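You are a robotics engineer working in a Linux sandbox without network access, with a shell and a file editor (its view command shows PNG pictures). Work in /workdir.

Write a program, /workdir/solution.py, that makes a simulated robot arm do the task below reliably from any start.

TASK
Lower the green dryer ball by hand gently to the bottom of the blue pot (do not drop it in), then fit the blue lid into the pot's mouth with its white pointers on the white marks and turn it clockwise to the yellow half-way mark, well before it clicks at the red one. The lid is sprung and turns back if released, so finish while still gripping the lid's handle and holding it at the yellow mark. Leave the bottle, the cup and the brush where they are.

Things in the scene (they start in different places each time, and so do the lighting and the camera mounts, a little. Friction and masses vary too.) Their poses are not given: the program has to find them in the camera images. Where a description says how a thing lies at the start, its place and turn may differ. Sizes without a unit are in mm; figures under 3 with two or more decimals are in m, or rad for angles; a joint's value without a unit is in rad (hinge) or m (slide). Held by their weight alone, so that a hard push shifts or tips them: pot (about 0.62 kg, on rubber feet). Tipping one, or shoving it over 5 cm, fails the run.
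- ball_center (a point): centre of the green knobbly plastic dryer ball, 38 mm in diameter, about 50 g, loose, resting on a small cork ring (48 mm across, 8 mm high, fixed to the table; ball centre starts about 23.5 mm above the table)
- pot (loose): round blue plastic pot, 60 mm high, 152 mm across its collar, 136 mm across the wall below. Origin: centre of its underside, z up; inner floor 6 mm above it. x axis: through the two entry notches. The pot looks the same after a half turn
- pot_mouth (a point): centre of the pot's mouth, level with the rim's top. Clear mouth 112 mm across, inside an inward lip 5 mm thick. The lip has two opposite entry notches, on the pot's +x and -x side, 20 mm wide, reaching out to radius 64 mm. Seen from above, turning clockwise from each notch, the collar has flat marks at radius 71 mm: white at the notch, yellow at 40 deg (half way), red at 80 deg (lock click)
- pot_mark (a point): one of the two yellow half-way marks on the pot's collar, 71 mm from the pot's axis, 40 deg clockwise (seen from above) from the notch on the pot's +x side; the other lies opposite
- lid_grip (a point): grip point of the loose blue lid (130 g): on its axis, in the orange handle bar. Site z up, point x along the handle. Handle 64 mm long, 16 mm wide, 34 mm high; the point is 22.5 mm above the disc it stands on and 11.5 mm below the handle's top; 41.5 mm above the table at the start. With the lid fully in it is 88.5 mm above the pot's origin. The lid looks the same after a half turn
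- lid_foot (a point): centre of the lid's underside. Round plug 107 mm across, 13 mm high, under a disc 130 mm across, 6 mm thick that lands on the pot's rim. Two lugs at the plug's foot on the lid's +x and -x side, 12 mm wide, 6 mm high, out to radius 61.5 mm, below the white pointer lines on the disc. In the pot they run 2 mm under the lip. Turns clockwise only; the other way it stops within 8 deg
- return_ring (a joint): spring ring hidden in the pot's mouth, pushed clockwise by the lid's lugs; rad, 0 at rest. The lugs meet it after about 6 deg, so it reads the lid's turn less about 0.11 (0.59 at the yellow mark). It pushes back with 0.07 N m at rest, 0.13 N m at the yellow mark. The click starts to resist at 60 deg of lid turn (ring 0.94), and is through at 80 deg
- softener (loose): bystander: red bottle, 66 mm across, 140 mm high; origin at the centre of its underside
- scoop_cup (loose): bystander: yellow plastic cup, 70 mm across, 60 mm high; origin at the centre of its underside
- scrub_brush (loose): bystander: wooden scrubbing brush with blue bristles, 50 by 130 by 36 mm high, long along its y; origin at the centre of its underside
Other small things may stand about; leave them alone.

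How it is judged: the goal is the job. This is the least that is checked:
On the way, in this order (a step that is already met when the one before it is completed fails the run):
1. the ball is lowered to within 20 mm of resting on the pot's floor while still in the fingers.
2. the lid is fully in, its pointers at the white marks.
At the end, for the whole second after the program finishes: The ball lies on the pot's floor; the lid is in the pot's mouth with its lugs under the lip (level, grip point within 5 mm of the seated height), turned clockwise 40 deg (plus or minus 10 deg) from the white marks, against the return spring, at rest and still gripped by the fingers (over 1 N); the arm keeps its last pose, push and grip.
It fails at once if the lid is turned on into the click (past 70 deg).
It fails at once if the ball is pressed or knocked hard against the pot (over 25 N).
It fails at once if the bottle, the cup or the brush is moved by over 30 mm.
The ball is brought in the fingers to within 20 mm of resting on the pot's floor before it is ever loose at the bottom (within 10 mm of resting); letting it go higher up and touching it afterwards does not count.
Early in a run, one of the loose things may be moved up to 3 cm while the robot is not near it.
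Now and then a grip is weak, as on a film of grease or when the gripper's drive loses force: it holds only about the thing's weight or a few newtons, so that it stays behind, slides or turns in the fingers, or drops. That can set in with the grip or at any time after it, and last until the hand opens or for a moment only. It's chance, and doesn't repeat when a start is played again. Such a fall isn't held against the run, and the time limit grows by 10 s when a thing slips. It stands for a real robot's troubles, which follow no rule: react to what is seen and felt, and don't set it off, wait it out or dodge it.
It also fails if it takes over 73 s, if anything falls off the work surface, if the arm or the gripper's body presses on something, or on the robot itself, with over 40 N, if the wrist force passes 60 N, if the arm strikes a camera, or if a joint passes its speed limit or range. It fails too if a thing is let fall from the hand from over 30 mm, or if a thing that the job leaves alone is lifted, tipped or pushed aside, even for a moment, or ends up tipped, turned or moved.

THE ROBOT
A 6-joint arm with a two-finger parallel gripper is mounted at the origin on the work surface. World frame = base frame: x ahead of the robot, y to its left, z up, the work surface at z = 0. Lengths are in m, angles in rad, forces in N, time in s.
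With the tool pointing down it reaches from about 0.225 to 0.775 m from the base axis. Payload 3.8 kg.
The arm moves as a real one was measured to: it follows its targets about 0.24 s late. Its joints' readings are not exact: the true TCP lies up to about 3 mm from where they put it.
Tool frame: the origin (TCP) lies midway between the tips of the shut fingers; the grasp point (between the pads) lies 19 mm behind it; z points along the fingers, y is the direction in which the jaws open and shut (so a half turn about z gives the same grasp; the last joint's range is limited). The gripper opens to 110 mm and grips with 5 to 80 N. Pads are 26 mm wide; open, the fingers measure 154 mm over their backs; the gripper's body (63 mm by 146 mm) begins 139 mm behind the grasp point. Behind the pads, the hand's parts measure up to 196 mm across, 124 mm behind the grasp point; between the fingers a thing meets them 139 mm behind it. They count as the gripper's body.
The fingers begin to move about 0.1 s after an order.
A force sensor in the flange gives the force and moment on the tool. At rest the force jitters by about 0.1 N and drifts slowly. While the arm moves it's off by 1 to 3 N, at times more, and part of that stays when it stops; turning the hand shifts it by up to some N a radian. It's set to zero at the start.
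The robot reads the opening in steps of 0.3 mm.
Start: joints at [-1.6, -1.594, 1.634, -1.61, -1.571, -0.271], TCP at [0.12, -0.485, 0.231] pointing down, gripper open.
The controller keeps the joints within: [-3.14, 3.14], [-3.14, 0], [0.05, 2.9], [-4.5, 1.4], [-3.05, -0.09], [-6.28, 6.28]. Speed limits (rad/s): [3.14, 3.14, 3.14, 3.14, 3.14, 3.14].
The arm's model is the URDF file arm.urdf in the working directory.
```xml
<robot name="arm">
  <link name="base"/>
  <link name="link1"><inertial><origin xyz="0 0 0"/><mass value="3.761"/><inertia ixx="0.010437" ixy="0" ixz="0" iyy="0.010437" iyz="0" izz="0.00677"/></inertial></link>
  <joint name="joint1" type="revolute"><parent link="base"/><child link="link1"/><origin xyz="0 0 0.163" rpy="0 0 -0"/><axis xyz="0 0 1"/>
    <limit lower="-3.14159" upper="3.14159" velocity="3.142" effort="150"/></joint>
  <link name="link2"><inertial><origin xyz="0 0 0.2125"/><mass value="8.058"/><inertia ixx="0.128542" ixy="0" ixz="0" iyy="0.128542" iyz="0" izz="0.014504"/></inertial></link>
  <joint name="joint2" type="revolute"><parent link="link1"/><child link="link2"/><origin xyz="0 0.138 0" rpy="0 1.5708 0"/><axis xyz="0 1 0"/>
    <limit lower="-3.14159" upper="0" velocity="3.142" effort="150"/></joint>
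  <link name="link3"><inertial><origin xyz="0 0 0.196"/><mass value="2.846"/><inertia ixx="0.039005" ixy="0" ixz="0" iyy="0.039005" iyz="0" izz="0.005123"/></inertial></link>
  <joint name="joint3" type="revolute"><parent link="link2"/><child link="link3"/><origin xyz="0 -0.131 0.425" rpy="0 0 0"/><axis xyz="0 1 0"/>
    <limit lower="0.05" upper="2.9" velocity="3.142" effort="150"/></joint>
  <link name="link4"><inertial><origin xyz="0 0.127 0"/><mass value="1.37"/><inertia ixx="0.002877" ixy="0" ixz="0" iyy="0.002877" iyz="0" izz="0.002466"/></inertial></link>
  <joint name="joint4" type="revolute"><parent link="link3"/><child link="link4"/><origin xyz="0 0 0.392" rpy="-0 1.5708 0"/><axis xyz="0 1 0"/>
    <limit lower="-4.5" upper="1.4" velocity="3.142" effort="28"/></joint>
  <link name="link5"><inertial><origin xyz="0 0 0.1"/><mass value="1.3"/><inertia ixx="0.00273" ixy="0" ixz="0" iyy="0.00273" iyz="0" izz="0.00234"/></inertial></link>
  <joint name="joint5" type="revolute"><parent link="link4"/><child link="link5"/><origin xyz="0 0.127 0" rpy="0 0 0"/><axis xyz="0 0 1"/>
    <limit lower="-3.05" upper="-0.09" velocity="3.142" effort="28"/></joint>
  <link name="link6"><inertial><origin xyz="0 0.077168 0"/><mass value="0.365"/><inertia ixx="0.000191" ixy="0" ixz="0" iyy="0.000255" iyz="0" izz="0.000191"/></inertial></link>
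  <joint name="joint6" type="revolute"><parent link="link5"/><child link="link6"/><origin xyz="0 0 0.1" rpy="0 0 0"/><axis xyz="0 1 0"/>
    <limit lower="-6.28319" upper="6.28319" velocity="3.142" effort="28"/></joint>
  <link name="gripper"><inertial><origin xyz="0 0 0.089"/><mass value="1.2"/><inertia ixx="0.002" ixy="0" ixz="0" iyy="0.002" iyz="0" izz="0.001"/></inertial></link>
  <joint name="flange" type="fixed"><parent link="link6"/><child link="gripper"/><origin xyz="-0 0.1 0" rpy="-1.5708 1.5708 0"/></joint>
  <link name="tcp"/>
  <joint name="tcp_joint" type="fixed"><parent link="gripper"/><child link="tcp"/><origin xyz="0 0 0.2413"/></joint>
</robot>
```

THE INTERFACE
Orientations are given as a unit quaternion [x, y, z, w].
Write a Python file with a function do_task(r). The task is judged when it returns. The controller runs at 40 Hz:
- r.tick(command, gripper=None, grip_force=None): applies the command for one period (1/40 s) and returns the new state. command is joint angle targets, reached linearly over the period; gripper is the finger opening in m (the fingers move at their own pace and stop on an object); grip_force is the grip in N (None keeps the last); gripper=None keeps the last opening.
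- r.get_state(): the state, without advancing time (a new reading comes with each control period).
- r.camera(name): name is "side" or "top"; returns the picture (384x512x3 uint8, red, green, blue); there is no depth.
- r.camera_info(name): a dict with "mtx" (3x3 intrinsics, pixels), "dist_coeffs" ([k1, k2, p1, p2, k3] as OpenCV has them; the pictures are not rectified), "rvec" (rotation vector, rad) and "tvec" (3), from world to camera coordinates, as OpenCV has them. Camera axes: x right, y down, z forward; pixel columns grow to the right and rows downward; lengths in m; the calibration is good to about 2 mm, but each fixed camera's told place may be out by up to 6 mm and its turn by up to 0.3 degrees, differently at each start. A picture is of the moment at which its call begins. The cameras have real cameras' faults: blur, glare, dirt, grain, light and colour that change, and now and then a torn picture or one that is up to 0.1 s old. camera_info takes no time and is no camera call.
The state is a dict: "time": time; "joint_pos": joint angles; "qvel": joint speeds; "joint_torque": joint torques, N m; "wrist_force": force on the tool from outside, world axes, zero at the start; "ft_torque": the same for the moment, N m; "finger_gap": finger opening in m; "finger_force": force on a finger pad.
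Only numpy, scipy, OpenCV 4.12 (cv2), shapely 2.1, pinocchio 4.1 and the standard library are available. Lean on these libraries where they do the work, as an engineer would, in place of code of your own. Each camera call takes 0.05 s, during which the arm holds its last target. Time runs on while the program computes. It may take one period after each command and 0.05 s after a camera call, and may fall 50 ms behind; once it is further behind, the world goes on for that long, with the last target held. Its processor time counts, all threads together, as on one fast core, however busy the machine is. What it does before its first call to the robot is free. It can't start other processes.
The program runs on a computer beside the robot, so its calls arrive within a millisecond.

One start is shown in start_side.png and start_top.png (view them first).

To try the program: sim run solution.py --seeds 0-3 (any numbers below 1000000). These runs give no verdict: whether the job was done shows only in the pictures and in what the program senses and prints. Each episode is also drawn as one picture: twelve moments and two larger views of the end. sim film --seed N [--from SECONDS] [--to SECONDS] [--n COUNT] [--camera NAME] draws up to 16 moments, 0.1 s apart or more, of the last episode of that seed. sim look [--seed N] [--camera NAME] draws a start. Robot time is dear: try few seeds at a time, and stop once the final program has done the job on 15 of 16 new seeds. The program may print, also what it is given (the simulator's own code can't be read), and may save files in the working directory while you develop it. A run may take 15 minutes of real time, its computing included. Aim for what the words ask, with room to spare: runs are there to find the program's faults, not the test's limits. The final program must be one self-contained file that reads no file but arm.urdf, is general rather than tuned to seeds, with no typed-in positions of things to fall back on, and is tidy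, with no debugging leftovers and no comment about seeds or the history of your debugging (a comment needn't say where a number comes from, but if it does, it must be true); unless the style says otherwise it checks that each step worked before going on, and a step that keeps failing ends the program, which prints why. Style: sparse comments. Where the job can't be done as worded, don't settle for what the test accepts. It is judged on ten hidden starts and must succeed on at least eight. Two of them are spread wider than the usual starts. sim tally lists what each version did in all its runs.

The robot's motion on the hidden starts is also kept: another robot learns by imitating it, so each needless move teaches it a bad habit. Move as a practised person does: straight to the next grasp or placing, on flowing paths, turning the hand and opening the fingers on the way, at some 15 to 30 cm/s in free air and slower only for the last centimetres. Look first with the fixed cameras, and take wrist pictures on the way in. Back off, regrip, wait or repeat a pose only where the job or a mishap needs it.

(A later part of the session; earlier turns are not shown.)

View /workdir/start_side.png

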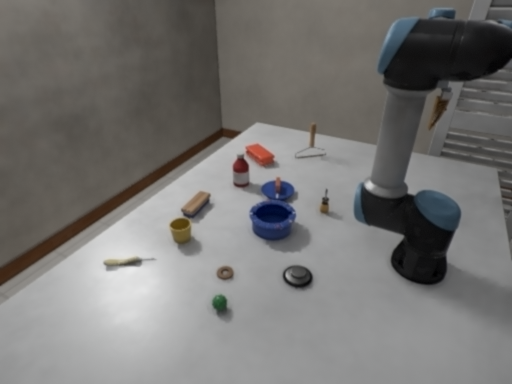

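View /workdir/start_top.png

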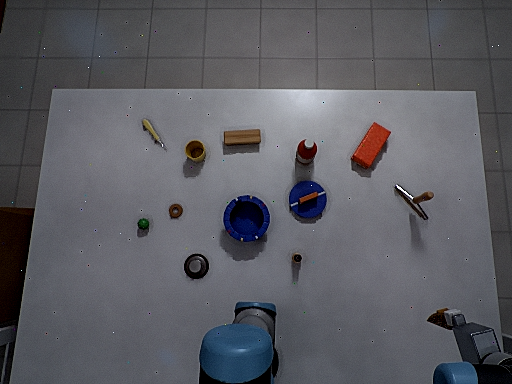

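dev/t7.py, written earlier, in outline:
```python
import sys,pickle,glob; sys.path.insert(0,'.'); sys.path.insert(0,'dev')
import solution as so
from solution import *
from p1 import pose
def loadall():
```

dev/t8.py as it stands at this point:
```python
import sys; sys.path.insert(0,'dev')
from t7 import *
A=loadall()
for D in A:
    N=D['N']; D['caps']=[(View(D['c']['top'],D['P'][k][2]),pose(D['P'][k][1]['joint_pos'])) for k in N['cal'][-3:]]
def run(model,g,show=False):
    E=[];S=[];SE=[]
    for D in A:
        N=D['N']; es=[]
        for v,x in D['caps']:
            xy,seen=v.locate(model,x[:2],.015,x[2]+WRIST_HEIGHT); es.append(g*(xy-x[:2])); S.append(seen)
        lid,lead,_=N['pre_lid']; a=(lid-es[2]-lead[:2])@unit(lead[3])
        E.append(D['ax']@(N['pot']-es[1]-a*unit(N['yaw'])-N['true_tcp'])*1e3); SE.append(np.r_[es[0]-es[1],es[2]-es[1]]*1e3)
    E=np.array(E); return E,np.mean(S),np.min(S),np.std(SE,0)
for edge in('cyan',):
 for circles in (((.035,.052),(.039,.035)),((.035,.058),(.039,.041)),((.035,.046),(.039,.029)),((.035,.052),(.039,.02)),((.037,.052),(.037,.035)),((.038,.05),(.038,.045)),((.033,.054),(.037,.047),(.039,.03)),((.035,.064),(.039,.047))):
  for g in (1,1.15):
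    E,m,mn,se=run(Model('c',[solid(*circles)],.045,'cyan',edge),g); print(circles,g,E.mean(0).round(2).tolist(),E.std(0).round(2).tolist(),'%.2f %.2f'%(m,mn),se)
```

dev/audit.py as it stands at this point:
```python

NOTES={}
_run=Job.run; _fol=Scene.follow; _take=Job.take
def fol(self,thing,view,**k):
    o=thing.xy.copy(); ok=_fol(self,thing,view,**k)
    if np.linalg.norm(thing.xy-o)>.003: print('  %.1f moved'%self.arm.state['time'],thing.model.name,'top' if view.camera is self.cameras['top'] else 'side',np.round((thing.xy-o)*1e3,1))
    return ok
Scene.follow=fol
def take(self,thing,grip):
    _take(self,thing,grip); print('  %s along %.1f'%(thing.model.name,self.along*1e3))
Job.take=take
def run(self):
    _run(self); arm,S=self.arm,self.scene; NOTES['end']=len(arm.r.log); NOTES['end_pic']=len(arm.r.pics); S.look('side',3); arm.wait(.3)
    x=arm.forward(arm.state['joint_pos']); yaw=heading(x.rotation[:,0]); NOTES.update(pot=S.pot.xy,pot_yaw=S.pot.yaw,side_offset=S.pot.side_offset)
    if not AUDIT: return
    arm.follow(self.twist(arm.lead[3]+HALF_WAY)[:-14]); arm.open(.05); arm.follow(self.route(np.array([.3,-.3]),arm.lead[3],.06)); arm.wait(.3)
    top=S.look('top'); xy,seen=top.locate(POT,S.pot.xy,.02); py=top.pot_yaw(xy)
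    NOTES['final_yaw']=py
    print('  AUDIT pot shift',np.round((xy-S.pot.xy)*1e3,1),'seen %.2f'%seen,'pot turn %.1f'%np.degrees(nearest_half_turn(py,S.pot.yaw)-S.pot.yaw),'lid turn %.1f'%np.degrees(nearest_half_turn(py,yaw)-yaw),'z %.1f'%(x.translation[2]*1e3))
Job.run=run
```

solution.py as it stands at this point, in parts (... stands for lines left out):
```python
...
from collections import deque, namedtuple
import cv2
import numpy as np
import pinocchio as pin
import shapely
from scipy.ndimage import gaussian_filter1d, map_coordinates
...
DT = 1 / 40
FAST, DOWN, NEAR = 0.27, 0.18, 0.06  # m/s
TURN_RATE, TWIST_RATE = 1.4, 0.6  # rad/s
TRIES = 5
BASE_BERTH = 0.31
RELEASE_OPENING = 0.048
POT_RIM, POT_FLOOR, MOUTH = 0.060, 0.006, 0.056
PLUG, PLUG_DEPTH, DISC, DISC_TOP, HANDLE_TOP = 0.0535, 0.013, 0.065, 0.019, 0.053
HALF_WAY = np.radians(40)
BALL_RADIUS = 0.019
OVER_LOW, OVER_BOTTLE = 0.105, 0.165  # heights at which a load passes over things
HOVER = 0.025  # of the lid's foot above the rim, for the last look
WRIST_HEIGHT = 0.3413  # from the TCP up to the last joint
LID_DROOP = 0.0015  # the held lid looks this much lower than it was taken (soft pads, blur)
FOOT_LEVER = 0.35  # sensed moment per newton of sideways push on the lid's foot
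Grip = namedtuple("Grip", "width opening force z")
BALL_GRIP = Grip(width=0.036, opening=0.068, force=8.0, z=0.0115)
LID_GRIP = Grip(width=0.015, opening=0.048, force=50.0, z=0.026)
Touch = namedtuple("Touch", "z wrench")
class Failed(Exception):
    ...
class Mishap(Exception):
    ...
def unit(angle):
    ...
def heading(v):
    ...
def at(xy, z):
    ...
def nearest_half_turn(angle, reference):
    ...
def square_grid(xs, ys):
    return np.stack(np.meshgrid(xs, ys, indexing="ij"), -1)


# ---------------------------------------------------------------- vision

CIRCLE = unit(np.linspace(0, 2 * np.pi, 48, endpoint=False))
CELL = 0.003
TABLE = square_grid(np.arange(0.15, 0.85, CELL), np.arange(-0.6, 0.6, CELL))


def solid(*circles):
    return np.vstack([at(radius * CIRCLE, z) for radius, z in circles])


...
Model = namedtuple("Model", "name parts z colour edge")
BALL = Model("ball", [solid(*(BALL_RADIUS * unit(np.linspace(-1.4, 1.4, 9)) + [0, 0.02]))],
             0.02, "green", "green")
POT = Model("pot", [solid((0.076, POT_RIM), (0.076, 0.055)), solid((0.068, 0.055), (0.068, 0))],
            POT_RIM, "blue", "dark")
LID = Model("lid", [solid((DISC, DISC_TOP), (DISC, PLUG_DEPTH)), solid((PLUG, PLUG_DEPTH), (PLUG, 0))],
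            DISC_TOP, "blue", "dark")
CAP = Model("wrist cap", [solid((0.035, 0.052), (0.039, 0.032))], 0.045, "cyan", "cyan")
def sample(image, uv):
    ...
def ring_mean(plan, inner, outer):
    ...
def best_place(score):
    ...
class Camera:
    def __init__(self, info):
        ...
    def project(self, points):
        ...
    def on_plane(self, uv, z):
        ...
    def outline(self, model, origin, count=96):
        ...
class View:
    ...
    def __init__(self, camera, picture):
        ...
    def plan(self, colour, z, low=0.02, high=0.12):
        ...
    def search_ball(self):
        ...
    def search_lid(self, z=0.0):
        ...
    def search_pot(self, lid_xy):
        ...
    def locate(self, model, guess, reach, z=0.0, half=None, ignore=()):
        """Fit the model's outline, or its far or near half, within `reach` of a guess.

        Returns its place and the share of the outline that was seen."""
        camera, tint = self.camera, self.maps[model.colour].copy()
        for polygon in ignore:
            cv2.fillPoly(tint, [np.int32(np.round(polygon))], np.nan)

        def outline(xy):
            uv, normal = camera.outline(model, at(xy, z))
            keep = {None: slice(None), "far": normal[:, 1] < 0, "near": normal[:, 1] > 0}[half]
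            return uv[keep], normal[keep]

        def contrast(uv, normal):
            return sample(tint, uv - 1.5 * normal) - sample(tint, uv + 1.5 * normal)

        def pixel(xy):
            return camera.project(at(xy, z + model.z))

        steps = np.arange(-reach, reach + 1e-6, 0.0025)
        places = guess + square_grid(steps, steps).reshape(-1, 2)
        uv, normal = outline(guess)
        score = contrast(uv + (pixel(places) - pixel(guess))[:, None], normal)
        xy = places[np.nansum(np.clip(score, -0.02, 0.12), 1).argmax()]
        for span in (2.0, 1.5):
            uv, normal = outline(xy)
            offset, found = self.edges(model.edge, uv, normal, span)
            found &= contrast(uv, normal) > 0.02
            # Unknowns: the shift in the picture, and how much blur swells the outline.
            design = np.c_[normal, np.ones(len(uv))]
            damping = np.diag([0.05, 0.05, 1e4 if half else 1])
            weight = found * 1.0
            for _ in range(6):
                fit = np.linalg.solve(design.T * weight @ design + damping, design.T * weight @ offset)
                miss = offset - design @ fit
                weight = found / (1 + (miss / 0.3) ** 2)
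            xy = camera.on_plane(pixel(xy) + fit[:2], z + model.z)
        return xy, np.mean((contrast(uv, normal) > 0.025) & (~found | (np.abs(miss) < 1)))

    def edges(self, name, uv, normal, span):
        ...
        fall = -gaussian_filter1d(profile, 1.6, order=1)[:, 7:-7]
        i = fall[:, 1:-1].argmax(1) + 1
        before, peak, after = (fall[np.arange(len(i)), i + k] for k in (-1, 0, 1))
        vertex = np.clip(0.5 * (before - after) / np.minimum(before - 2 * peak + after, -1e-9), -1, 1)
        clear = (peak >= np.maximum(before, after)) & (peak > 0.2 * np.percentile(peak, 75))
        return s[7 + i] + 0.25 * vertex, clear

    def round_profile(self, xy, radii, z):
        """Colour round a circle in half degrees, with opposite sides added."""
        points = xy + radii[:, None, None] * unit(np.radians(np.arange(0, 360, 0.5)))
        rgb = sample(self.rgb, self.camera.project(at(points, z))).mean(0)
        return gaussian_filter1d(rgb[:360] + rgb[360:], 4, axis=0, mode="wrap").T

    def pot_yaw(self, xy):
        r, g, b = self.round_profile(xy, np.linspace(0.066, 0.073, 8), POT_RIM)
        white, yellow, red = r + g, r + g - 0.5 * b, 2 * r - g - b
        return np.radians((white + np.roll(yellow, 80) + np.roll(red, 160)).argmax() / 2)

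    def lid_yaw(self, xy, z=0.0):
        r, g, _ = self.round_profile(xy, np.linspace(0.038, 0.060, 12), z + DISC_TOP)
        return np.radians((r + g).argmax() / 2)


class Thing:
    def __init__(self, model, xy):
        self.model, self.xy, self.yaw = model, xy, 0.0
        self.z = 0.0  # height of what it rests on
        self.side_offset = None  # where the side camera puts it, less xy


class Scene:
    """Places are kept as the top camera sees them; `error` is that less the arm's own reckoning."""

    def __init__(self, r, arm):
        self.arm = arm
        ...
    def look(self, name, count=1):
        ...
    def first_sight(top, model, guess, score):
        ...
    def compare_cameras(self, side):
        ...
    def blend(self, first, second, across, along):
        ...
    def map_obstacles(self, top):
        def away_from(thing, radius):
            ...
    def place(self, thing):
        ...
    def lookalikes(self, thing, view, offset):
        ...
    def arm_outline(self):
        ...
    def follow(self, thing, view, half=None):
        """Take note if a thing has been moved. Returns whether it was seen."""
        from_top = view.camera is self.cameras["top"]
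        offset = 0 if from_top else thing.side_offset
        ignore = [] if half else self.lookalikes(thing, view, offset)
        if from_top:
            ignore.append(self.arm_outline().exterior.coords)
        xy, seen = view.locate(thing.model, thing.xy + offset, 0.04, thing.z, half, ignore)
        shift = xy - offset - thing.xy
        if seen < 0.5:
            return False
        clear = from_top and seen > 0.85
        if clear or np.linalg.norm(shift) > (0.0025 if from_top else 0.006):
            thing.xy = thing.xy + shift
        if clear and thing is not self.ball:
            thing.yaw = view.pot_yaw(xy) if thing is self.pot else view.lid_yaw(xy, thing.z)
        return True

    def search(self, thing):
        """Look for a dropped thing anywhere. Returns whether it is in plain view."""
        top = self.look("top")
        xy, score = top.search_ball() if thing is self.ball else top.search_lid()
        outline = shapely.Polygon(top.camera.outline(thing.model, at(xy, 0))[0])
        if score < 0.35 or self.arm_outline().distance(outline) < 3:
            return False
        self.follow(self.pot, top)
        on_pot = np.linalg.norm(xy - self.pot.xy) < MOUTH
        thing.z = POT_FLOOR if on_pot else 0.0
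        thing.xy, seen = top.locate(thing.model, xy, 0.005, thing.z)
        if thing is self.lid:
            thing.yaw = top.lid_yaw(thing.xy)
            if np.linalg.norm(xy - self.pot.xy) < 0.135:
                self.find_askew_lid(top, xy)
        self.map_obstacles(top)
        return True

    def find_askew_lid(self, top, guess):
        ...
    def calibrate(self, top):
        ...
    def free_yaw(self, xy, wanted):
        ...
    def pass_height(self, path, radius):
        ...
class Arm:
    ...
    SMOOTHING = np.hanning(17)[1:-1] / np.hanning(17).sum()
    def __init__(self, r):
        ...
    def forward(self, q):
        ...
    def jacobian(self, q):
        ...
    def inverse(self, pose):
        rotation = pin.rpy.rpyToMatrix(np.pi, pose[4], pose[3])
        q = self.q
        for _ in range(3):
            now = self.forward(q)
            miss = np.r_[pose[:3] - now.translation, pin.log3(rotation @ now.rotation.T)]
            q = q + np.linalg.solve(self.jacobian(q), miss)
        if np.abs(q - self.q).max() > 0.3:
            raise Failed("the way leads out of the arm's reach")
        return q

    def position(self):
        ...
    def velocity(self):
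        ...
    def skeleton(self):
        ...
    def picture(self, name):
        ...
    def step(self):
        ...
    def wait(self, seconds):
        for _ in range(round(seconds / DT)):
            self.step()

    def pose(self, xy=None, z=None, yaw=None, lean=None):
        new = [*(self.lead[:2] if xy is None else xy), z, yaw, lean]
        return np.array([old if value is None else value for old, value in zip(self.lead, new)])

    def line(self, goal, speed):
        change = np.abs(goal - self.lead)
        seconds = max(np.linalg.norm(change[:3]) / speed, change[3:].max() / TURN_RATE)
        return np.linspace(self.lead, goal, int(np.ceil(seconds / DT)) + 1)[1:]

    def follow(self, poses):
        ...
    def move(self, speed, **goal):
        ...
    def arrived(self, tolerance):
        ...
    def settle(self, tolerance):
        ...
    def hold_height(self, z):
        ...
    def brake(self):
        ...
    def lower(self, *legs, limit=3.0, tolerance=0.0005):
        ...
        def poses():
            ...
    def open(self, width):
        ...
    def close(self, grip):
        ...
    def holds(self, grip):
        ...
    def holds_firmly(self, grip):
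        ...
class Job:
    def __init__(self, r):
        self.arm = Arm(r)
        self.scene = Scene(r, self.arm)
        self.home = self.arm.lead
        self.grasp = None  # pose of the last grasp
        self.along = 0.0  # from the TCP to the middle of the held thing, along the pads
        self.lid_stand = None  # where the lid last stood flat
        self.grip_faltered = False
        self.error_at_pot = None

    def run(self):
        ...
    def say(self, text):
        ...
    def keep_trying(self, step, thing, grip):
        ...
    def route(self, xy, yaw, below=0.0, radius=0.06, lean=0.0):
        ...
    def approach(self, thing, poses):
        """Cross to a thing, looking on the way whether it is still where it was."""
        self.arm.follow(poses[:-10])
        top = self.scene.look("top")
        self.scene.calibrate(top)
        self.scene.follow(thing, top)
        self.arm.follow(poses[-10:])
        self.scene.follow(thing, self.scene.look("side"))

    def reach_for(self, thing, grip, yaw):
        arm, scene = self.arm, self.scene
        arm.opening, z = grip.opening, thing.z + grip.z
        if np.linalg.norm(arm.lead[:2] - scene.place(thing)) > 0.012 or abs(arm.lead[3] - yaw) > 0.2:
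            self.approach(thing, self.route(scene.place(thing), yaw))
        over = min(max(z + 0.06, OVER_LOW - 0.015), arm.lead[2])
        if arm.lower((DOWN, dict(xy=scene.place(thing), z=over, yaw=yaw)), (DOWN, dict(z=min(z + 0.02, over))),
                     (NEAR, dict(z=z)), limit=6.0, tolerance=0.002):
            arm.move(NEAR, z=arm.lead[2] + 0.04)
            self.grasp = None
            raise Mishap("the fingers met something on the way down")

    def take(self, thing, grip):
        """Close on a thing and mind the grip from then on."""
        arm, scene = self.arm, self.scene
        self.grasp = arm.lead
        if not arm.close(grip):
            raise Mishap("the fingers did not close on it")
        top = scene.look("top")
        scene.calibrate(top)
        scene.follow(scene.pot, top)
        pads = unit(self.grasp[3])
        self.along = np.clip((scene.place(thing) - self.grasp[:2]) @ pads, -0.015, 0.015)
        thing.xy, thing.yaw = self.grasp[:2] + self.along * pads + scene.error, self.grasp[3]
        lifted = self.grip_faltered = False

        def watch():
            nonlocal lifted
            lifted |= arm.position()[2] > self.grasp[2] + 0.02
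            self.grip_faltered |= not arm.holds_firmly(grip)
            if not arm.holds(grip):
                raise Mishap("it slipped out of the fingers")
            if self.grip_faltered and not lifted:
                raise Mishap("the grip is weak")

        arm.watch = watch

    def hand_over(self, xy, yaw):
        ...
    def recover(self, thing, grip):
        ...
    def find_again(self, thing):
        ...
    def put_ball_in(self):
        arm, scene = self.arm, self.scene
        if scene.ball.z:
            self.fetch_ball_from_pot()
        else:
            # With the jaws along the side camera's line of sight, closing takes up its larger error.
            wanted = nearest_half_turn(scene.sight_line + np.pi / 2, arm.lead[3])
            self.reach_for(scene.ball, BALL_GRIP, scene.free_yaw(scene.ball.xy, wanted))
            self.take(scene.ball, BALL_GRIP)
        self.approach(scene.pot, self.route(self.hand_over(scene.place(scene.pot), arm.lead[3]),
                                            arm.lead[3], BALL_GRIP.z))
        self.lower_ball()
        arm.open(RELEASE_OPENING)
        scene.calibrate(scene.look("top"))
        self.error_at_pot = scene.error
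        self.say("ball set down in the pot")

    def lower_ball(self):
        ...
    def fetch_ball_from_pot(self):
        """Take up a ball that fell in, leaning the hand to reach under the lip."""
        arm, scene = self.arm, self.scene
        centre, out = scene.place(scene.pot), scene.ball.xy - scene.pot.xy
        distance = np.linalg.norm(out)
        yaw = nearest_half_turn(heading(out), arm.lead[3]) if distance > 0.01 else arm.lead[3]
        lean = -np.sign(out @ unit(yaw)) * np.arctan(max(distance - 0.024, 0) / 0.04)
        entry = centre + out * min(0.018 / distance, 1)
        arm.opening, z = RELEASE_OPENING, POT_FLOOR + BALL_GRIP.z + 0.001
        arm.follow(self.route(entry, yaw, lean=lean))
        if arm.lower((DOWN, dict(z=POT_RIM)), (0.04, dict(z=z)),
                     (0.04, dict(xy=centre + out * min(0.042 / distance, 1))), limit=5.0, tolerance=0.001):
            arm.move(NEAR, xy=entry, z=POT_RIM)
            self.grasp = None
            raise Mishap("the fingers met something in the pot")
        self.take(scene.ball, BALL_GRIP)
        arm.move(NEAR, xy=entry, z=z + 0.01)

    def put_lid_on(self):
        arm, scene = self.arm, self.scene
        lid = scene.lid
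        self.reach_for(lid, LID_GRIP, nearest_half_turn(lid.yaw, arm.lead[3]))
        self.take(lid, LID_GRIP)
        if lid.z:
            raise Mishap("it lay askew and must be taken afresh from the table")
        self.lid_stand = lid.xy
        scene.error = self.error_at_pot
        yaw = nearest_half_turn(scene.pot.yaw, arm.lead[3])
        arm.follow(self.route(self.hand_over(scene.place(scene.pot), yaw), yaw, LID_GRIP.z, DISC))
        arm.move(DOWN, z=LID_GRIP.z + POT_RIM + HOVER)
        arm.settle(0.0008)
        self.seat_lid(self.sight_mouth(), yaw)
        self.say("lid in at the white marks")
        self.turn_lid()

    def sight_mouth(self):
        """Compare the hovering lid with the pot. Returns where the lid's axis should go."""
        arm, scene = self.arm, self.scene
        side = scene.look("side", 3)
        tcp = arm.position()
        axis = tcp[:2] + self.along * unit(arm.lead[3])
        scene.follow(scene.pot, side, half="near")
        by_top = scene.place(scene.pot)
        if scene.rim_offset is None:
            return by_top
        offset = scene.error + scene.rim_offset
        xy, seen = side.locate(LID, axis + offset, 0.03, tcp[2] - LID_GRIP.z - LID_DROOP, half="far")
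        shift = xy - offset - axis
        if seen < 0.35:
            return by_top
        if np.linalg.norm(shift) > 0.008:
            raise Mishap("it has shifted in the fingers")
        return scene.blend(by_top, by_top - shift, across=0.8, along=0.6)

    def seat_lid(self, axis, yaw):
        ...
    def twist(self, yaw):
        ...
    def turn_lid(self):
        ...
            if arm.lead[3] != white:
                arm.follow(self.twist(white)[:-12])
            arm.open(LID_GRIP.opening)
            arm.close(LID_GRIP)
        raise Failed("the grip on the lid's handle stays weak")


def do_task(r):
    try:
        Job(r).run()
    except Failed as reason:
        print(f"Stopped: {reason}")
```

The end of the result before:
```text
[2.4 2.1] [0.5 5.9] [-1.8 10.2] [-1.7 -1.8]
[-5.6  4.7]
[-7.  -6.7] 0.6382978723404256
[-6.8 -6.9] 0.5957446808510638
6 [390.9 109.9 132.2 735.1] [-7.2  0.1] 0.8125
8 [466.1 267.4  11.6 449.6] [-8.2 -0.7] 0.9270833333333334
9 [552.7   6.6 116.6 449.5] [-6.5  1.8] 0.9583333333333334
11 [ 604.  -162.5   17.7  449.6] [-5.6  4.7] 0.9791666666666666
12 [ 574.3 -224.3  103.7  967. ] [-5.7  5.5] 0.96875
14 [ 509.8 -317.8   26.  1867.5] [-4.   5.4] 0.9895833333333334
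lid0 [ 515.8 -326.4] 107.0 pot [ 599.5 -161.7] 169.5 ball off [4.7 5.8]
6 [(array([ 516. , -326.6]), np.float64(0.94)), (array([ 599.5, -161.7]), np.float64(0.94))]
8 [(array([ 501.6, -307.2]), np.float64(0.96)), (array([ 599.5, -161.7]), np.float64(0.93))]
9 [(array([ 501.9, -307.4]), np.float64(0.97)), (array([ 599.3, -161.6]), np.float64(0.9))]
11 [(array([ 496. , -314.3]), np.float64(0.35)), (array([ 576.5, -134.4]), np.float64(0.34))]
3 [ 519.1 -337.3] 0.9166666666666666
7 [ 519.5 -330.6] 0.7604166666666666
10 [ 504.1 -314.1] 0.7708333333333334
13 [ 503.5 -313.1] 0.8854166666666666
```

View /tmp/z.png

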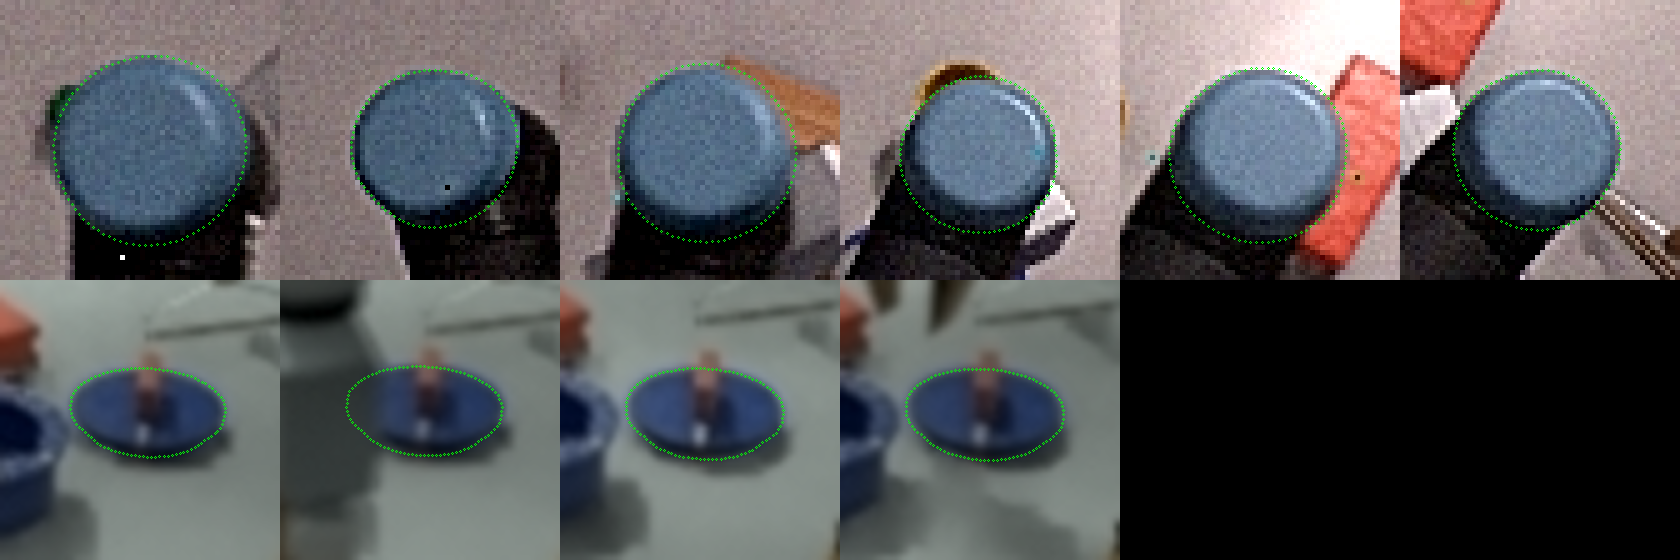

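```bash
cd /workdir; cat > dev/t11.py <<'E'
import sys; sys.path.insert(0,'dev')
from t7 import *
T=[]
for s in sys.argv[1:]:
    d=pickle.load(open(f'dev/data/r{s}.pkl','rb')); P=d['pics']; N=d['notes']; cam=Camera(d['info']['side'])
    if 'end_pic' not in N: continue
    v=View(cam,P[N['end_pic']][2]); xy=N['pot']+N['side_offset']; o=[]
    for view,c in((v,xy),):
        a=np.radians(np.arange(0,360,.5)); pts=c+np.linspace(.068,.073,4)[:,None,None]*unit(a)
        r,g,b=sample(view.rgb,cam.project(at(pts,POT_RIM))).mean(0).T
        f=r+g; f=gaussian_filter1d(f,3,mode='wrap')-gaussian_filter1d(f,14,mode='wrap'); f*=np.cos(a-heading(cam.pos[:2]-c))>.35
        red=2*r-g-b; red=gaussian_filter1d(red,4,mode='wrap')-gaussian_filter1d(red,20,mode='wrap'); red*=np.cos(a-heading(cam.pos[:2]-c))>.35
        sc=f+np.roll(f,80)+np.roll(red,160); sc=sc[:360]+sc[360:]; i0=int(round(np.degrees(N['pot_yaw'])*2)); k=np.arange(-36,12); w=sc[(i0+k)%360]
        o+=[k[w.argmax()]/2,round(float(w.max()),2)]
    print(s,'yaw %.0f'%np.degrees(N['pot_yaw']),o,'true %.1f'%np.degrees(nearest_half_turn(N.get('final_yaw',np.nan),N['pot_yaw'])-N['pot_yaw']))
    u0=cam.project(at(xy,.06)).astype(int)-32; T.append(cv2.resize(P[N['end_pic']][2][u0[1]:u0[1]+64,u0[0]:u0[0]+64,::-1],None,fx=6,fy=6,interpolation=2))
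while len(T)%4: T.append(T[0]*0)
cv2.imwrite('/tmp/z.png',np.vstack([np.hstack(T[i:i+4]) for i in range(0,len(T),4)]))
E
python3 dev/t11.py 20 21 22 23 24 26 27
cat > dev/t12.py <<'E'
import sys; sys.path.insert(0,'dev')
from t7 import *
for s in list(range(20)):
    d=pickle.load(open(f'dev/data/s{s}.pkl','rb')); top=View(Camera(d['info']['top']),d['top'][0]); side=View(Camera(d['info']['side']),d['side'][0])
    l=top.locate(LID,top.search_lid()[0],.005)[0]; p=top.locate(POT,top.search_pot(l)[0],.005)[0]; ps=side.locate(POT,p,.025)[0]; ig=[side.camera.outline(POT,at(ps,0))[0]]
    print(s,[(np.round((o[0]-l-ps+p)*1e3,1).tolist(),round(float(o[1]),2)) for o in [side.locate(LID,l+ps-p+dl,.04,0,h,ig) for h in(None,'far') for dl in([0,0],[.02,-.02],[-.02,.02])]])
E
python3 dev/t12.py
```

View /tmp/z.png

```text
20 yaw 2 [np.float64(0.5), 0.73] true -1.5
21 yaw 147 [np.float64(0.0), 0.7] true 0.0
22 yaw 12 [np.float64(-1.0), 0.49] true 0.0
23 yaw 148 [np.float64(0.0), 0.4] true 0.0
24 yaw 0 [np.float64(-2.0), 0.67] true -1.0
26 yaw 17 [np.float64(1.0), 0.27] true -0.0
27 yaw 166 [np.float64(-5.0), 0.31] true -2.5
0 [([-0.5, 5.1], 0.74), ([-0.5, 5.1], 0.74), ([-0.5, 5.1], 0.74), ([-2.1, 8.3], 0.52), ([-2.1, 8.3], 0.52), ([-2.1, 8.4], 0.52)]
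1 [([-1.3, 2.4], 0.76), ([-1.3, 2.4], 0.76), ([-1.3, 2.4], 0.76), ([-1.1, 3.1], 0.53), ([-1.1, 3.1], 0.53), ([-6.1, 56.9], 0.77)]
2 [([0.7, 3.0], 0.85), ([0.7, 3.0], 0.85), ([0.7, 3.0], 0.85), ([0.6, 4.1], 0.79), ([0.7, 4.1], 0.79), ([0.6, 4.1], 0.79)]
3 [([-0.5, -1.3], 0.78), ([-0.4, -1.3], 0.78), ([-0.5, -1.3], 0.78), ([0.1, -2.0], 0.57), ([0.1, -2.0], 0.6), ([-50.3, 15.7], 0.53)]
4 [([1.1, 5.4], 0.76), ([1.1, 5.4], 0.76), ([1.1, 5.4], 0.76), ([-0.1, 7.5], 0.57), ([0.0, 7.3], 0.57), ([19.8, 52.7], 0.43)]
5 [([-2.2, 0.6], 0.83), ([-2.2, 0.6], 0.83), ([-2.2, 0.6], 0.83), ([-2.4, 1.4], 0.85), ([-2.4, 1.3], 0.85), ([-2.5, 1.4], 0.85)]
6 [([1.7, 2.3], 0.84), ([1.7, 2.3], 0.84), ([1.7, 2.3], 0.84), ([1.7, 1.8], 0.73), ([1.7, 1.8], 0.73), ([1.7, 1.8], 0.73)]
7 [([-0.7, 1.9], 0.66), ([-0.7, 1.9], 0.66), ([-0.7, 1.9], 0.66), ([-0.8, 2.3], 0.57), ([-0.8, 2.3], 0.57), ([7.9, 55.2], 0.66)]
8 [([-1.4, 3.0], 0.84), ([-1.4, 3.0], 0.84), ([-1.4, 3.0], 0.84), ([-1.6, 3.2], 0.75), ([-1.6, 3.1], 0.75), ([-1.6, 3.2], 0.75)]
9 [([-3.5, -3.3], 0.88), ([-3.5, -3.3], 0.88), ([-3.5, -3.3], 0.89), ([-4.9, -2.3], 0.88), ([-4.9, -2.3], 0.88), ([-4.9, -2.2], 0.88)]
10 [([1.5, 2.0], 0.8), ([1.5, 2.0], 0.8), ([1.5, 2.0], 0.8), ([0.6, 3.9], 0.66), ([0.6, 3.8], 0.66), ([0.6, 3.9], 0.64)]
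11 [([-0.3, 0.8], 0.92), ([-0.3, 0.8], 0.92), ([-0.3, 0.8], 0.92), ([-0.5, 0.9], 0.88), ([-0.5, 0.8], 0.88), ([-0.5, 0.9], 0.88)]
12 [([1.1, -0.6], 0.64), ([1.1, -0.6], 0.64), ([1.1, -0.6], 0.64), ([1.2, -1.1], 0.77), ([1.2, -1.0], 0.77), ([1.2, -1.0], 0.77)]
13 [([-0.5, 2.2], 0.85), ([-0.5, 2.2], 0.85), ([-0.5, 2.2], 0.85), ([-0.5, 2.8], 0.83), ([-0.4, 2.7], 0.83), ([-0.5, 2.8], 0.83)]
14 [([0.0, 2.1], 0.83), ([0.0, 2.1], 0.83), ([0.0, 2.1], 0.83), ([1.0, 0.2], 0.81), ([1.0, 0.2], 0.81), ([1.0, 0.3], 0.77)]
15 [([0.3, -0.5], 0.91), ([0.3, -0.5], 0.91), ([0.3, -0.6], 0.91), ([1.3, -2.6], 0.9), ([1.3, -2.6], 0.9), ([1.3, -2.5], 0.9)]
16 [([0.9, 0.5], 0.79), ([0.9, 0.5], 0.79), ([0.9, 0.5], 0.79), ([0.8, 0.4], 0.85), ([0.8, 0.4], 0.85), ([0.8, 0.4], 0.87)]
17 [([-1.9, 3.5], 0.85), ([-1.9, 3.5], 0.85), ([-1.9, 3.5], 0.85), ([-1.8, 3.3], 0.79), ([-1.8, 3.2], 0.79), ([-1.8, 3.3], 0.81)]
18 [([-0.4, 0.3], 0.91), ([-0.4, 0.3], 0.91), ([-0.4, 0.3], 0.91), ([-0.5, 0.5], 0.83), ([-0.5, 0.5], 0.83), ([-0.5, 0.5], 0.83)]
19 [([0.1, 2.2], 0.92), ([0.1, 2.2], 0.92), ([0.1, 2.2], 0.92), ([0.3, 1.9], 0.85), ([0.3, 1.8], 0.83), ([0.2, 1.9], 0.85)]
```

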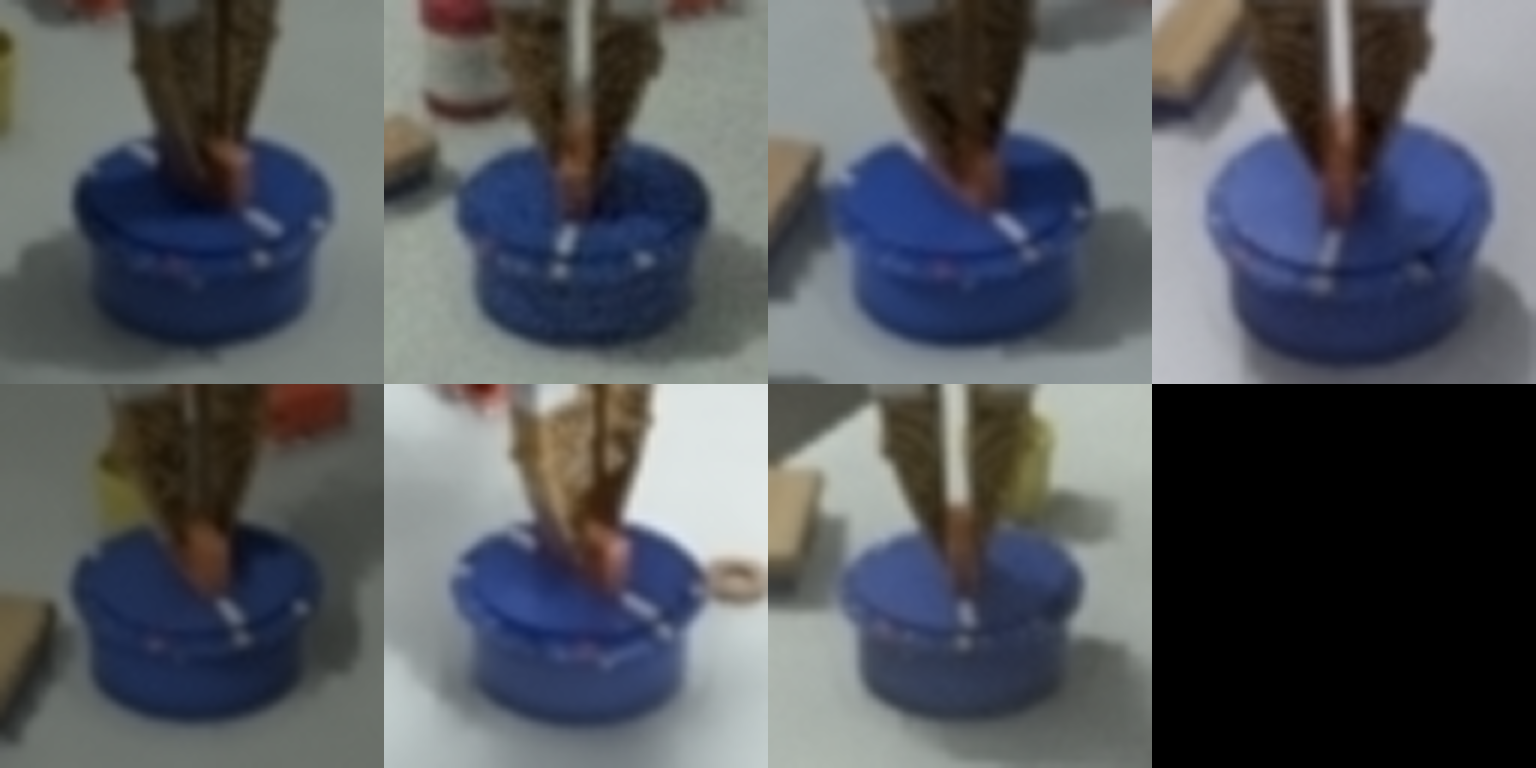

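```bash
cd /workdir; python3 - <<'E'
exec(open('dev/ed.py').read())
between("        def contrast(uv","        def pixel(xy)",'''        def contrast(uv, normal):
            inside, outside = sample(tint, uv - 1.5 * normal), sample(tint, uv + 1.5 * normal)
            return (inside - outside) / (np.abs(inside) + np.abs(outside) + 0.1)

''')
rep("np.clip(score, -0.02, 0.12)","np.clip(score, -0.1, 0.45)")
rep("found &= contrast(uv, normal) > 0.02","coloured = contrast(uv, normal) > 0.12\n            found &= coloured")
rep("np.mean((contrast(uv, normal) > 0.025) & (","np.mean(coloured & (")
between("    def round_profile","class Thing",'''    def round_profile(self, xy, radii, z):
        """Small light spots and small red spots round a circle."""
        r, g, b = sample(self.rgb, self.camera.project(at(xy + radii[:, None, None] * unit(ROUND), z))).mean(0).T
        profiles = np.array([r + g, 2 * r - g - b])
        return gaussian_filter1d(profiles, 4, mode="wrap") - gaussian_filter1d(profiles, 16, mode="wrap")

    def pot_yaw(self, xy, near=None):
        """The yaw that best fits the marks; with `near`, one close to it, from the marks facing the camera."""
        light, red = self.round_profile(xy, np.linspace(0.067, 0.073, 7), POT_RIM)
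        if near is not None:
            light, red = np.array([light, red]) * (np.cos(ROUND - heading(self.camera.pos[:2] - xy)) > 0.35)
        score = light + np.roll(light, 80) + np.roll(red, 160)
        score += np.roll(score, 360)
        if near is not None:
            score[np.cos(ROUND - near) < np.cos(0.3)] = -np.inf
        return ROUND[score.argmax()]

    def lid_yaw(self, xy, z=0.0):
        light, _ = self.round_profile(xy, np.linspace(0.038, 0.060, 12), z + DISC_TOP)
        return ROUND[(light + np.roll(light, 360)).argmax()]


''')
rep("CELL = 0.003\n","ROUND = np.radians(np.arange(0, 360, 0.5))\nCELL = 0.003\n")
rep('''        if clear or np.linalg.norm(shift) > (0.0025 if from_top else 0.006):''','''        if clear or np.linalg.norm(shift) > (0.0025 if from_top else 0.010 if half else 0.007):''')
rep('''    def search(self, thing):''','''    def review(self):
        """Bring the calibration, the pot and the lid up to date from above."""
        top = self.look("top")
        self.calibrate(top)
        self.follow(self.pot, top)
        self.follow(self.lid, top)
        return top

    def pot_dragged(self):
        """How far the pot has been turned clockwise."""
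        yaw = self.look("side").pot_yaw(self.pot.xy + self.pot.side_offset, near=self.pot.yaw)
        return self.pot.yaw - nearest_half_turn(yaw, self.pot.yaw)

    def search(self, thing):''')
rep('''        top = self.scene.look("top")
        self.scene.calibrate(top)
        self.scene.follow(thing, top)
''','''        top = self.scene.review()
        if thing is self.scene.ball:
            self.scene.follow(thing, top)
''')
rep('''        top = scene.look("top")
        scene.calibrate(top)
        scene.follow(scene.pot, top)
''','''        scene.review()
''')
rep('''        scene.calibrate(scene.look("top"))
''','''        scene.review()
''')
rep('''        if np.abs(q - self.q).max() > 0.3:''','''        if np.abs(q - self.q).max() > 0.3 or np.any(np.abs(q) > [3.1, 3.1, 2.88, 4.4, 3.0, 6.25]):''')
rep('''    def line(self, goal''','''    def easiest_yaw(self, yaw, xy):
        """Of a yaw and its half turn, the one that turns the last joint least and keeps it off its limit."""
        carried = self.lead[3] + heading(xy) - heading(self.lead)
        yaw = nearest_half_turn(yaw, carried)
        last_joint = self.q[5] - (yaw - carried)
        return yaw + np.pi * np.sign(last_joint) * (abs(last_joint) > 5.2)

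    def line(self, goal''')
rep('''            wanted = nearest_half_turn(scene.sight_line + np.pi / 2, arm.lead[3])
            self.reach_for(scene.ball, BALL_GRIP, scene.free_yaw(scene.ball.xy, wanted))''','''            self.reach_for(scene.ball, BALL_GRIP, scene.free_yaw(scene.ball.xy, scene.sight_line + np.pi / 2))''')
rep('''        arm.opening, z = grip.opening, thing.z + grip.z
''','''        arm.opening, z, yaw = grip.opening, thing.z + grip.z, arm.easiest_yaw(yaw, thing.xy)
''')
rep("yaw = nearest_half_turn(heading(out), arm.lead[3]) if","yaw = arm.easiest_yaw(heading(out), centre) if")
rep("LID_GRIP, nearest_half_turn(lid.yaw, arm.lead[3]))","LID_GRIP, lid.yaw)")
rep("yaw = nearest_half_turn(scene.pot.yaw, arm.lead[3])","yaw = arm.easiest_yaw(scene.pot.yaw, scene.pot.xy)")
rep("side.locate(LID, axis + offset, 0.03,","side.locate(LID, axis + offset, 0.025,")
rep('''        if np.linalg.norm(shift) > 0.008:
            raise Mishap("it has shifted in the fingers")
        return scene.blend(by_top, by_top - shift, across=0.8, along=0.6)''','''        if shift @ unit(scene.sight_line) < -0.008 or np.linalg.norm(shift) > 0.015:  # sunk looks nearer
            if self.grip_faltered or not self.lid_doubted:
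                self.lid_doubted = True
                raise Mishap("it has shifted in the fingers")
            return by_top
        return scene.blend(by_top, by_top - shift, across=0.85, along=0.6)''')
rep("        self.grip_faltered = False\n        self.error","        self.grip_faltered = self.lid_doubted = False\n        self.error")
between("    def twist","def do_task",'''    def twist(self, yaw, firmly=True):
        """Turn the lid about its own axis and come to rest. Returns whether the grip held."""
        arm = self.arm
        axis = arm.lead[:2] + self.along * unit(arm.lead[3])
        yaws = np.linspace(arm.lead[3], yaw, int(abs(yaw - arm.lead[3]) / (TWIST_RATE * DT)) + 2)[1:]
        for angle in np.pad(yaws, (0, 30), "edge"):
            if firmly and not arm.holds_firmly(LID_GRIP):
                return False
            arm.follow([arm.pose(self.hand_over(axis, angle), yaw=angle)])
        return True

    def turn_lid(self):
        arm, scene = self.arm, self.scene
        arm.watch, white = None, arm.lead[3]
        self.along = 0.5 * (self.along + (scene.place(scene.pot) - arm.lead[:2]) @ unit(white))
        for _ in range(TRIES):
            if self.twist(white - HALF_WAY):
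                dragged = scene.pot_dragged()
                if dragged > np.radians(5.5):
                    self.say("the pot has turned along, making up for it")
                    self.twist(white - HALF_WAY - min(dragged, np.radians(7)))
                arm.wait(4 * DT)
                if arm.holds_firmly(LID_GRIP):
                    return
            self.say("lid: the grip is weak, gripping afresh at the white marks")
            if arm.lead[3] != white:
                self.twist(white, firmly=False)
            arm.open(LID_GRIP.opening)
            arm.close(LID_GRIP)
        raise Failed("the grip on the lid's handle stays weak")


''')
save()
p=open('dev/audit.py').read()
p=p.replace("arm.follow(self.twist(arm.lead[3]+HALF_WAY)[:-14])","print('  dragged %.1f'%np.degrees(S.pot_dragged())); self.twist(arm.lead[3]+HALF_WAY,False)")
open('dev/audit.py','w').write(p)
E
python3 dev/t4.py; python3 dev/t12.py | cut -c1-200; python3 dev/t7.py | sed -n 1,2p; python3 dev/t8.py | head -1
```

```text
0 | [-0.   0.1] 1.00 [-10.8   4.1] [0.3 0.2] 1.00 | [-0. -0.] 0.97 [-10.8  12.9] [0. 0.] 0.75 | [-0. -0.] 0.93 [-10.4   7.8] [-0. -0.] 1.00 [-1.1  2.2] 141.0 0.22 0.005
1 | [-0.1  0.1] 1.00 [ 2.7 -6.9] [-0.1 -0. ] 1.00 | [-0.  0.] 0.95 [ 0.3 -4.4] [-0.   0.1] 0.77 | [-0.  0.] 0.95 [ 1.6 -6.8] [-0.  0.] 0.99 [-0.3  0.6] 36.0 0.13 0.006
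2 | [ 0.  -0.5] 0.98 [-1.2  4. ] [-0.3  0.2] 1.00 | [0.1 0.1] 0.91 [ 0.3 10.2] [0.1 0. ] 0.84 | [0.1 0. ] 0.96 [-0.3  7.1] [-0. -0.] 0.97 [-0.5  0.9] 147.5 0.12 0.005
3 | [-0.   0.3] 1.00 [-0.5  2.6] [ 0.2 -0.1] 1.00 | [-0.  0.] 0.98 [ 1.2 -2.4] [ 0.1 -0. ] 0.79 | [0. 0.] 0.93 [ 1.6 -1. ] [ 0. -0.] 0.98 [ 0.4 -0.8] 6.5 0.12 0.005
4 | [0.2 0.1] 1.00 [0.5 8.1] [-0.  -0.3] 1.00 | [0.1 0.1] 0.92 [ 2.7 12.3] [ 0.  -0.1] 0.76 | [-0.1 -0. ] 0.96 [1.8 7.1] [ 0. -0.] 0.94 [-0.6  1.5] 146.0 0.13 0.006
5 | [ 0.1 -0. ] 1.00 [1.3 5. ] [ 0.1 -0.1] 1.00 | [ 0. -0.] 0.97 [-0.8  2.5] [ 0.  -0.1] 0.84 | [0. 0.] 0.92 [1.3 2. ] [-0. -0.] 0.99 [-0.4  1. ] 162.5 0.13 0.006
6 | [ 0.1 -0.2] 1.00 [0.3 2.7] [ 0.1 -0.2] 1.00 | [-0.1 -0. ] 0.86 [4.3 2.7] [0.  0.1] 0.83 | [-0.1 -0.1] 0.95 [2.7 0.2] [-0.   0.1] 1.00 [ 0.4 -0.8] 170.0 0.12 0.005
7 | [-0.1  0.2] 1.00 [3.8 6.3] [-0.1 -0.1] 1.00 | [-0.1 -0.1] 0.96 [3.2 6.5] [ 0.  -0.1] 0.68 | [-0.  0.] 0.95 [3.9 4.8] [ 0.1 -0. ] 0.88 [-0.6  0.9] 158.0 0.13 0.005
8 | [-0.2 -0.1] 1.00 [-3.3 -4.4] [0.2 0.3] 1.00 | [-0.2 -0.1] 0.98 [-4.4 -2.7] [ 0. -0.] 0.85 | [-0.  -0.1] 0.94 [-2.9 -5.6] [0.1 0.1] 0.99 [ 0.2 -0.4] 23.0 0.12 0.005
9 | [-0.1 -0.2] 1.00 [-10.8  22.2] [0.1 0.1] 1.00 | [-0. -0.] 0.94 [-12.7  11.3] [-0.  0.] 0.88 | [-0.1  0. ] 0.96 [-9.1 14.9] [-0.  0.] 1.00 [-1.   2.4] 22.0 0.13 0.005
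10 | [-0.2  0.1] 1.00 [-2.5  9.1] [ 0.1 -0.1] 1.00 | [ 0.  -0.1] 0.91 [-2.1 15.4] [ 0.  -0.2] 0.81 | [ 0. -0.] 0.96 [-3.6 13.4] [ 0.  -0.1] 0.99 [-0.8  1.5] 151.5 0.12 0.005
11 | [ 0.7 -0.3] 0.88 [13.  -4.8] [ 0.7 -1.6] 1.00 | [ 0.  -0.1] 0.90 [12.9 -0.8] [-0.1  0.1] 0.91 | [ 0.  -0.2] 0.98 [13.2 -1.7] [ 0.  -0.1] 0.97 [ 0.1 -0.2] 142.5 0.12 0.005
12 | [0. 0.] 1.00 [0.8 5.5] [ 0.3 -0.4] 1.00 | [-0.1  0.1] 0.97 [ 5.4 -0.8] [ 0.1 -0.2] 0.68 | [-0.  0.] 0.97 [4.  0.4] [0.  0.1] 0.82 [-0.4  0.8] 154.0 0.12 0.006
13 | [-0.3 -0.3] 0.99 [-7.5 -1.5] [0.1 0. ] 1.00 | [-0.1 -0.3] 0.99 [-7.5  0.4] [-0. -0.] 0.88 | [-0.  0.] 0.95 [-7.  -1.6] [ 0. -0.] 0.97 [-0.2  0.3] 161.0 0.13 0.005
14 | [0.1 0.1] 1.00 [ 6.1 -6.5] [-0.1  0.3] 1.00 | [ 0. -0.] 0.96 [ 4.9 -2. ] [ 0.2 -0.3] 0.91 | [0. 0.] 0.95 [ 4.9 -4.3] [ 0.1 -0. ] 0.96 [-0.3  0.7] 29.0 0.13 0.006
15 | [-0.2  0.1] 1.00 [-5.2  3.4] [-0.3  0.8] 1.00 | [-0.  0.] 0.94 [-4.6  3. ] [-0.1  0.2] 0.93 | [ 0.1 -0. ] 0.95 [-4.7  3.9] [-0.   0.1] 0.99 [-0.3  0.7] 143.5 0.13 0.005
16 | [ 0.2 -0.1] 1.00 [ 9.3 -0.2] [-0.6 -0.1] 0.99 | [-0.   0.1] 0.96 [11.6 -3.5] [-0.3  1.8] 0.93 | [0.1 0.1] 0.96 [10.6 -3.9] [0. 0.] 0.90 [ 0.1 -0.3] 167.5 0.13 0.005
17 | [-0.  0.] 1.00 [  8.8 -15.8] [ 0.1 -0.5] 1.00 | [-0. -0.] 0.98 [ 7.5 -7.5] [-0.   0.2] 0.88 | [-0. -0.] 0.95 [  9.3 -11.1] [ 0. -0.] 0.97 [ 0.4 -0.7] 169.5 0.12 0.006
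18 | [-0.  0.] 1.00 [-3.2  8.8] [ 0.3 -0.4] 1.00 | [ 0. -0.] 0.92 [-3.1  8.5] [ 0.  -0.1] 0.91 | [-0.  0.] 0.96 [-2.7  8.2] [-0.  0.] 0.99 [-0.4  0.9] 146.5 0.12 0.005
19 | [0. 0.] 1.00 [ 4.2 -7.6] [-0.  -0.5] 1.00 | [ 0.  -0.1] 0.95 [ 4.4 -4. ] [-0.  0.] 0.93 | [-0. -0.] 0.94 [ 4.3 -6.3] [ 0.  -0.1] 0.95 [ 0.3 -0.5] 145.0 0.12 0.005
0 [([-0.5, 5.1], 0.75), ([-0.5, 5.1], 0.75), ([-0.5, 5.1], 0.75), ([-1.9, 8.1], 0.54), ([-1.9, 8.1], 0.54), ([19.8, 66.8], 0.47)]
1 [([-1.3, 2.4], 0.77), ([-1.3, 2.4], 0.77), ([-1.3, 2.4], 0.77), ([-1.1, 3.1], 0.55), ([-1.1, 3.0], 0.55), ([-13.3, 51.2], 0.72)]
2 [([0.7, 3.0], 0.85), ([0.7, 3.0], 0.85), ([0.7, 3.0], 0.85), ([0.7, 4.1], 0.79), ([0.7, 4.1], 0.79), ([0.7, 4.1], 0.79)]
3 [([-0.4, -1.3], 0.8), ([-0.4, -1.3], 0.8), ([-0.4, -1.3], 0.8), ([0.1, -2.1], 0.6), ([0.2, -2.2], 0.6), ([-48.8, 16.5], 0.49)]
4 [([1.0, 5.4], 0.76), ([1.1, 5.4], 0.76), ([1.1, 5.4], 0.76), ([0.2, 7.0], 0.57), ([0.2, 7.0], 0.57), ([20.3, 51.9], 0.43)]
5 [([-2.2, 0.6], 0.84), ([-2.2, 0.6], 0.84), ([-2.2, 0.6], 0.84), ([-2.4, 1.4], 0.88), ([-2.4, 1.3], 0.88), ([-2.4, 1.4], 0.88)]
6 [([1.7, 2.3], 0.84), ([1.6, 2.4], 0.83), ([1.7, 2.3], 0.84), ([1.7, 1.8], 0.73), ([1.7, 1.8], 0.73), ([1.7, 1.8], 0.73)]
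7 [([-0.6, 1.8], 0.67), ([-0.6, 1.8], 0.67), ([-0.6, 1.8], 0.67), ([-0.5, 1.9], 0.6), ([-0.5, 1.9], 0.6), ([16.5, 59.9], 0.66)]
8 [([-1.4, 3.0], 0.85), ([-1.4, 3.0], 0.85), ([-1.4, 3.0], 0.85), ([-1.6, 3.0], 0.79), ([-1.5, 3.0], 0.79), ([-1.6, 3.1], 0.77)]
9 [([-3.5, -3.3], 0.89), ([-3.5, -3.3], 0.89), ([-3.5, -3.3], 0.89), ([-4.9, -2.3], 0.9), ([-4.8, -2.4], 0.9), ([-4.9, -2.3], 0.88)]
10 [([1.5, 2.0], 0.8), ([1.5, 2.0], 0.8), ([1.5, 2.0], 0.8), ([0.6, 3.7], 0.64), ([0.6, 3.7], 0.64), ([0.6, 3.7], 0.66)]
11 [([-0.3, 0.8], 0.92), ([-0.3, 0.8], 0.92), ([-0.3, 0.8], 0.92), ([-0.5, 0.8], 0.88), ([-0.4, 0.8], 0.88), ([-0.5, 0.9], 0.88)]
12 [([1.2, -0.7], 0.66), ([1.2, -0.7], 0.66), ([1.2, -0.7], 0.66), ([1.2, -1.1], 0.81), ([1.2, -1.2], 0.81), ([1.2, -1.1], 0.81)]
13 [([-0.5, 2.2], 0.86), ([-0.5, 2.2], 0.86), ([-0.5, 2.2], 0.86), ([-0.4, 2.8], 0.83), ([-0.4, 2.8], 0.83), ([-0.4, 2.8], 0.83)]
14 [([0.0, 2.1], 0.9), ([0.0, 2.1], 0.86), ([0.0, 2.1], 0.9), ([1.0, 0.2], 0.87), ([1.0, 0.2], 0.89), ([1.0, 0.2], 0.85)]
15 [([-0.3, -0.3], 0.95), ([-0.3, -0.3], 0.95), ([-0.3, -0.3], 0.95), ([0.7, -2.2], 0.92), ([0.7, -2.2], 0.92), ([0.6, -2.2], 0.92)]
16 [([0.9, 0.5], 0.8), ([0.9, 0.5], 0.8), ([0.9, 0.5], 0.8), ([0.8, 0.4], 0.87), ([0.8, 0.4], 0.87), ([0.8, 0.4], 0.87)]
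17 [([-1.9, 3.5], 0.86), ([-1.9, 3.5], 0.86), ([-1.9, 3.5], 0.86), ([-1.8, 3.2], 0.81), ([-1.7, 3.2], 0.81), ([-1.8, 3.3], 0.81)]
18 [([-0.4, 0.3], 0.91), ([-0.4, 0.3], 0.91), ([-0.4, 0.3], 0.91), ([-0.5, 0.5], 0.83), ([-0.5, 0.5], 0.83), ([-0.5, 0.5], 0.83)]
19 [([0.1, 2.2], 0.93), ([0.1, 2.2], 0.93), ([0.1, 2.2], 0.93), ([0.3, 1.9], 0.85), ([0.3, 1.8], 0.85), ([0.3, 1.9], 0.85)]
Y2 far [0.2 2.2] [0.72, 1.15] [ 2.6  1.2  3.3  3.9  1.9  3.   0.6  2.4 -0.2  3.4  1.5  2.   3.6  1.4]
Y2 None [0.2 2.8] [0.48, 1.65] [4.2 2.1 2.9 6.5 3.7 3.  1.5 2.7 0.6 4.1 1.1 1.2 4.6 0.8]
((0.035, 0.052), (0.039, 0.035)) 1 [0.64, 0.92] [0.99, 1.24] 0.93 0.81 [1.5 1.1 1.5 1.6]
```

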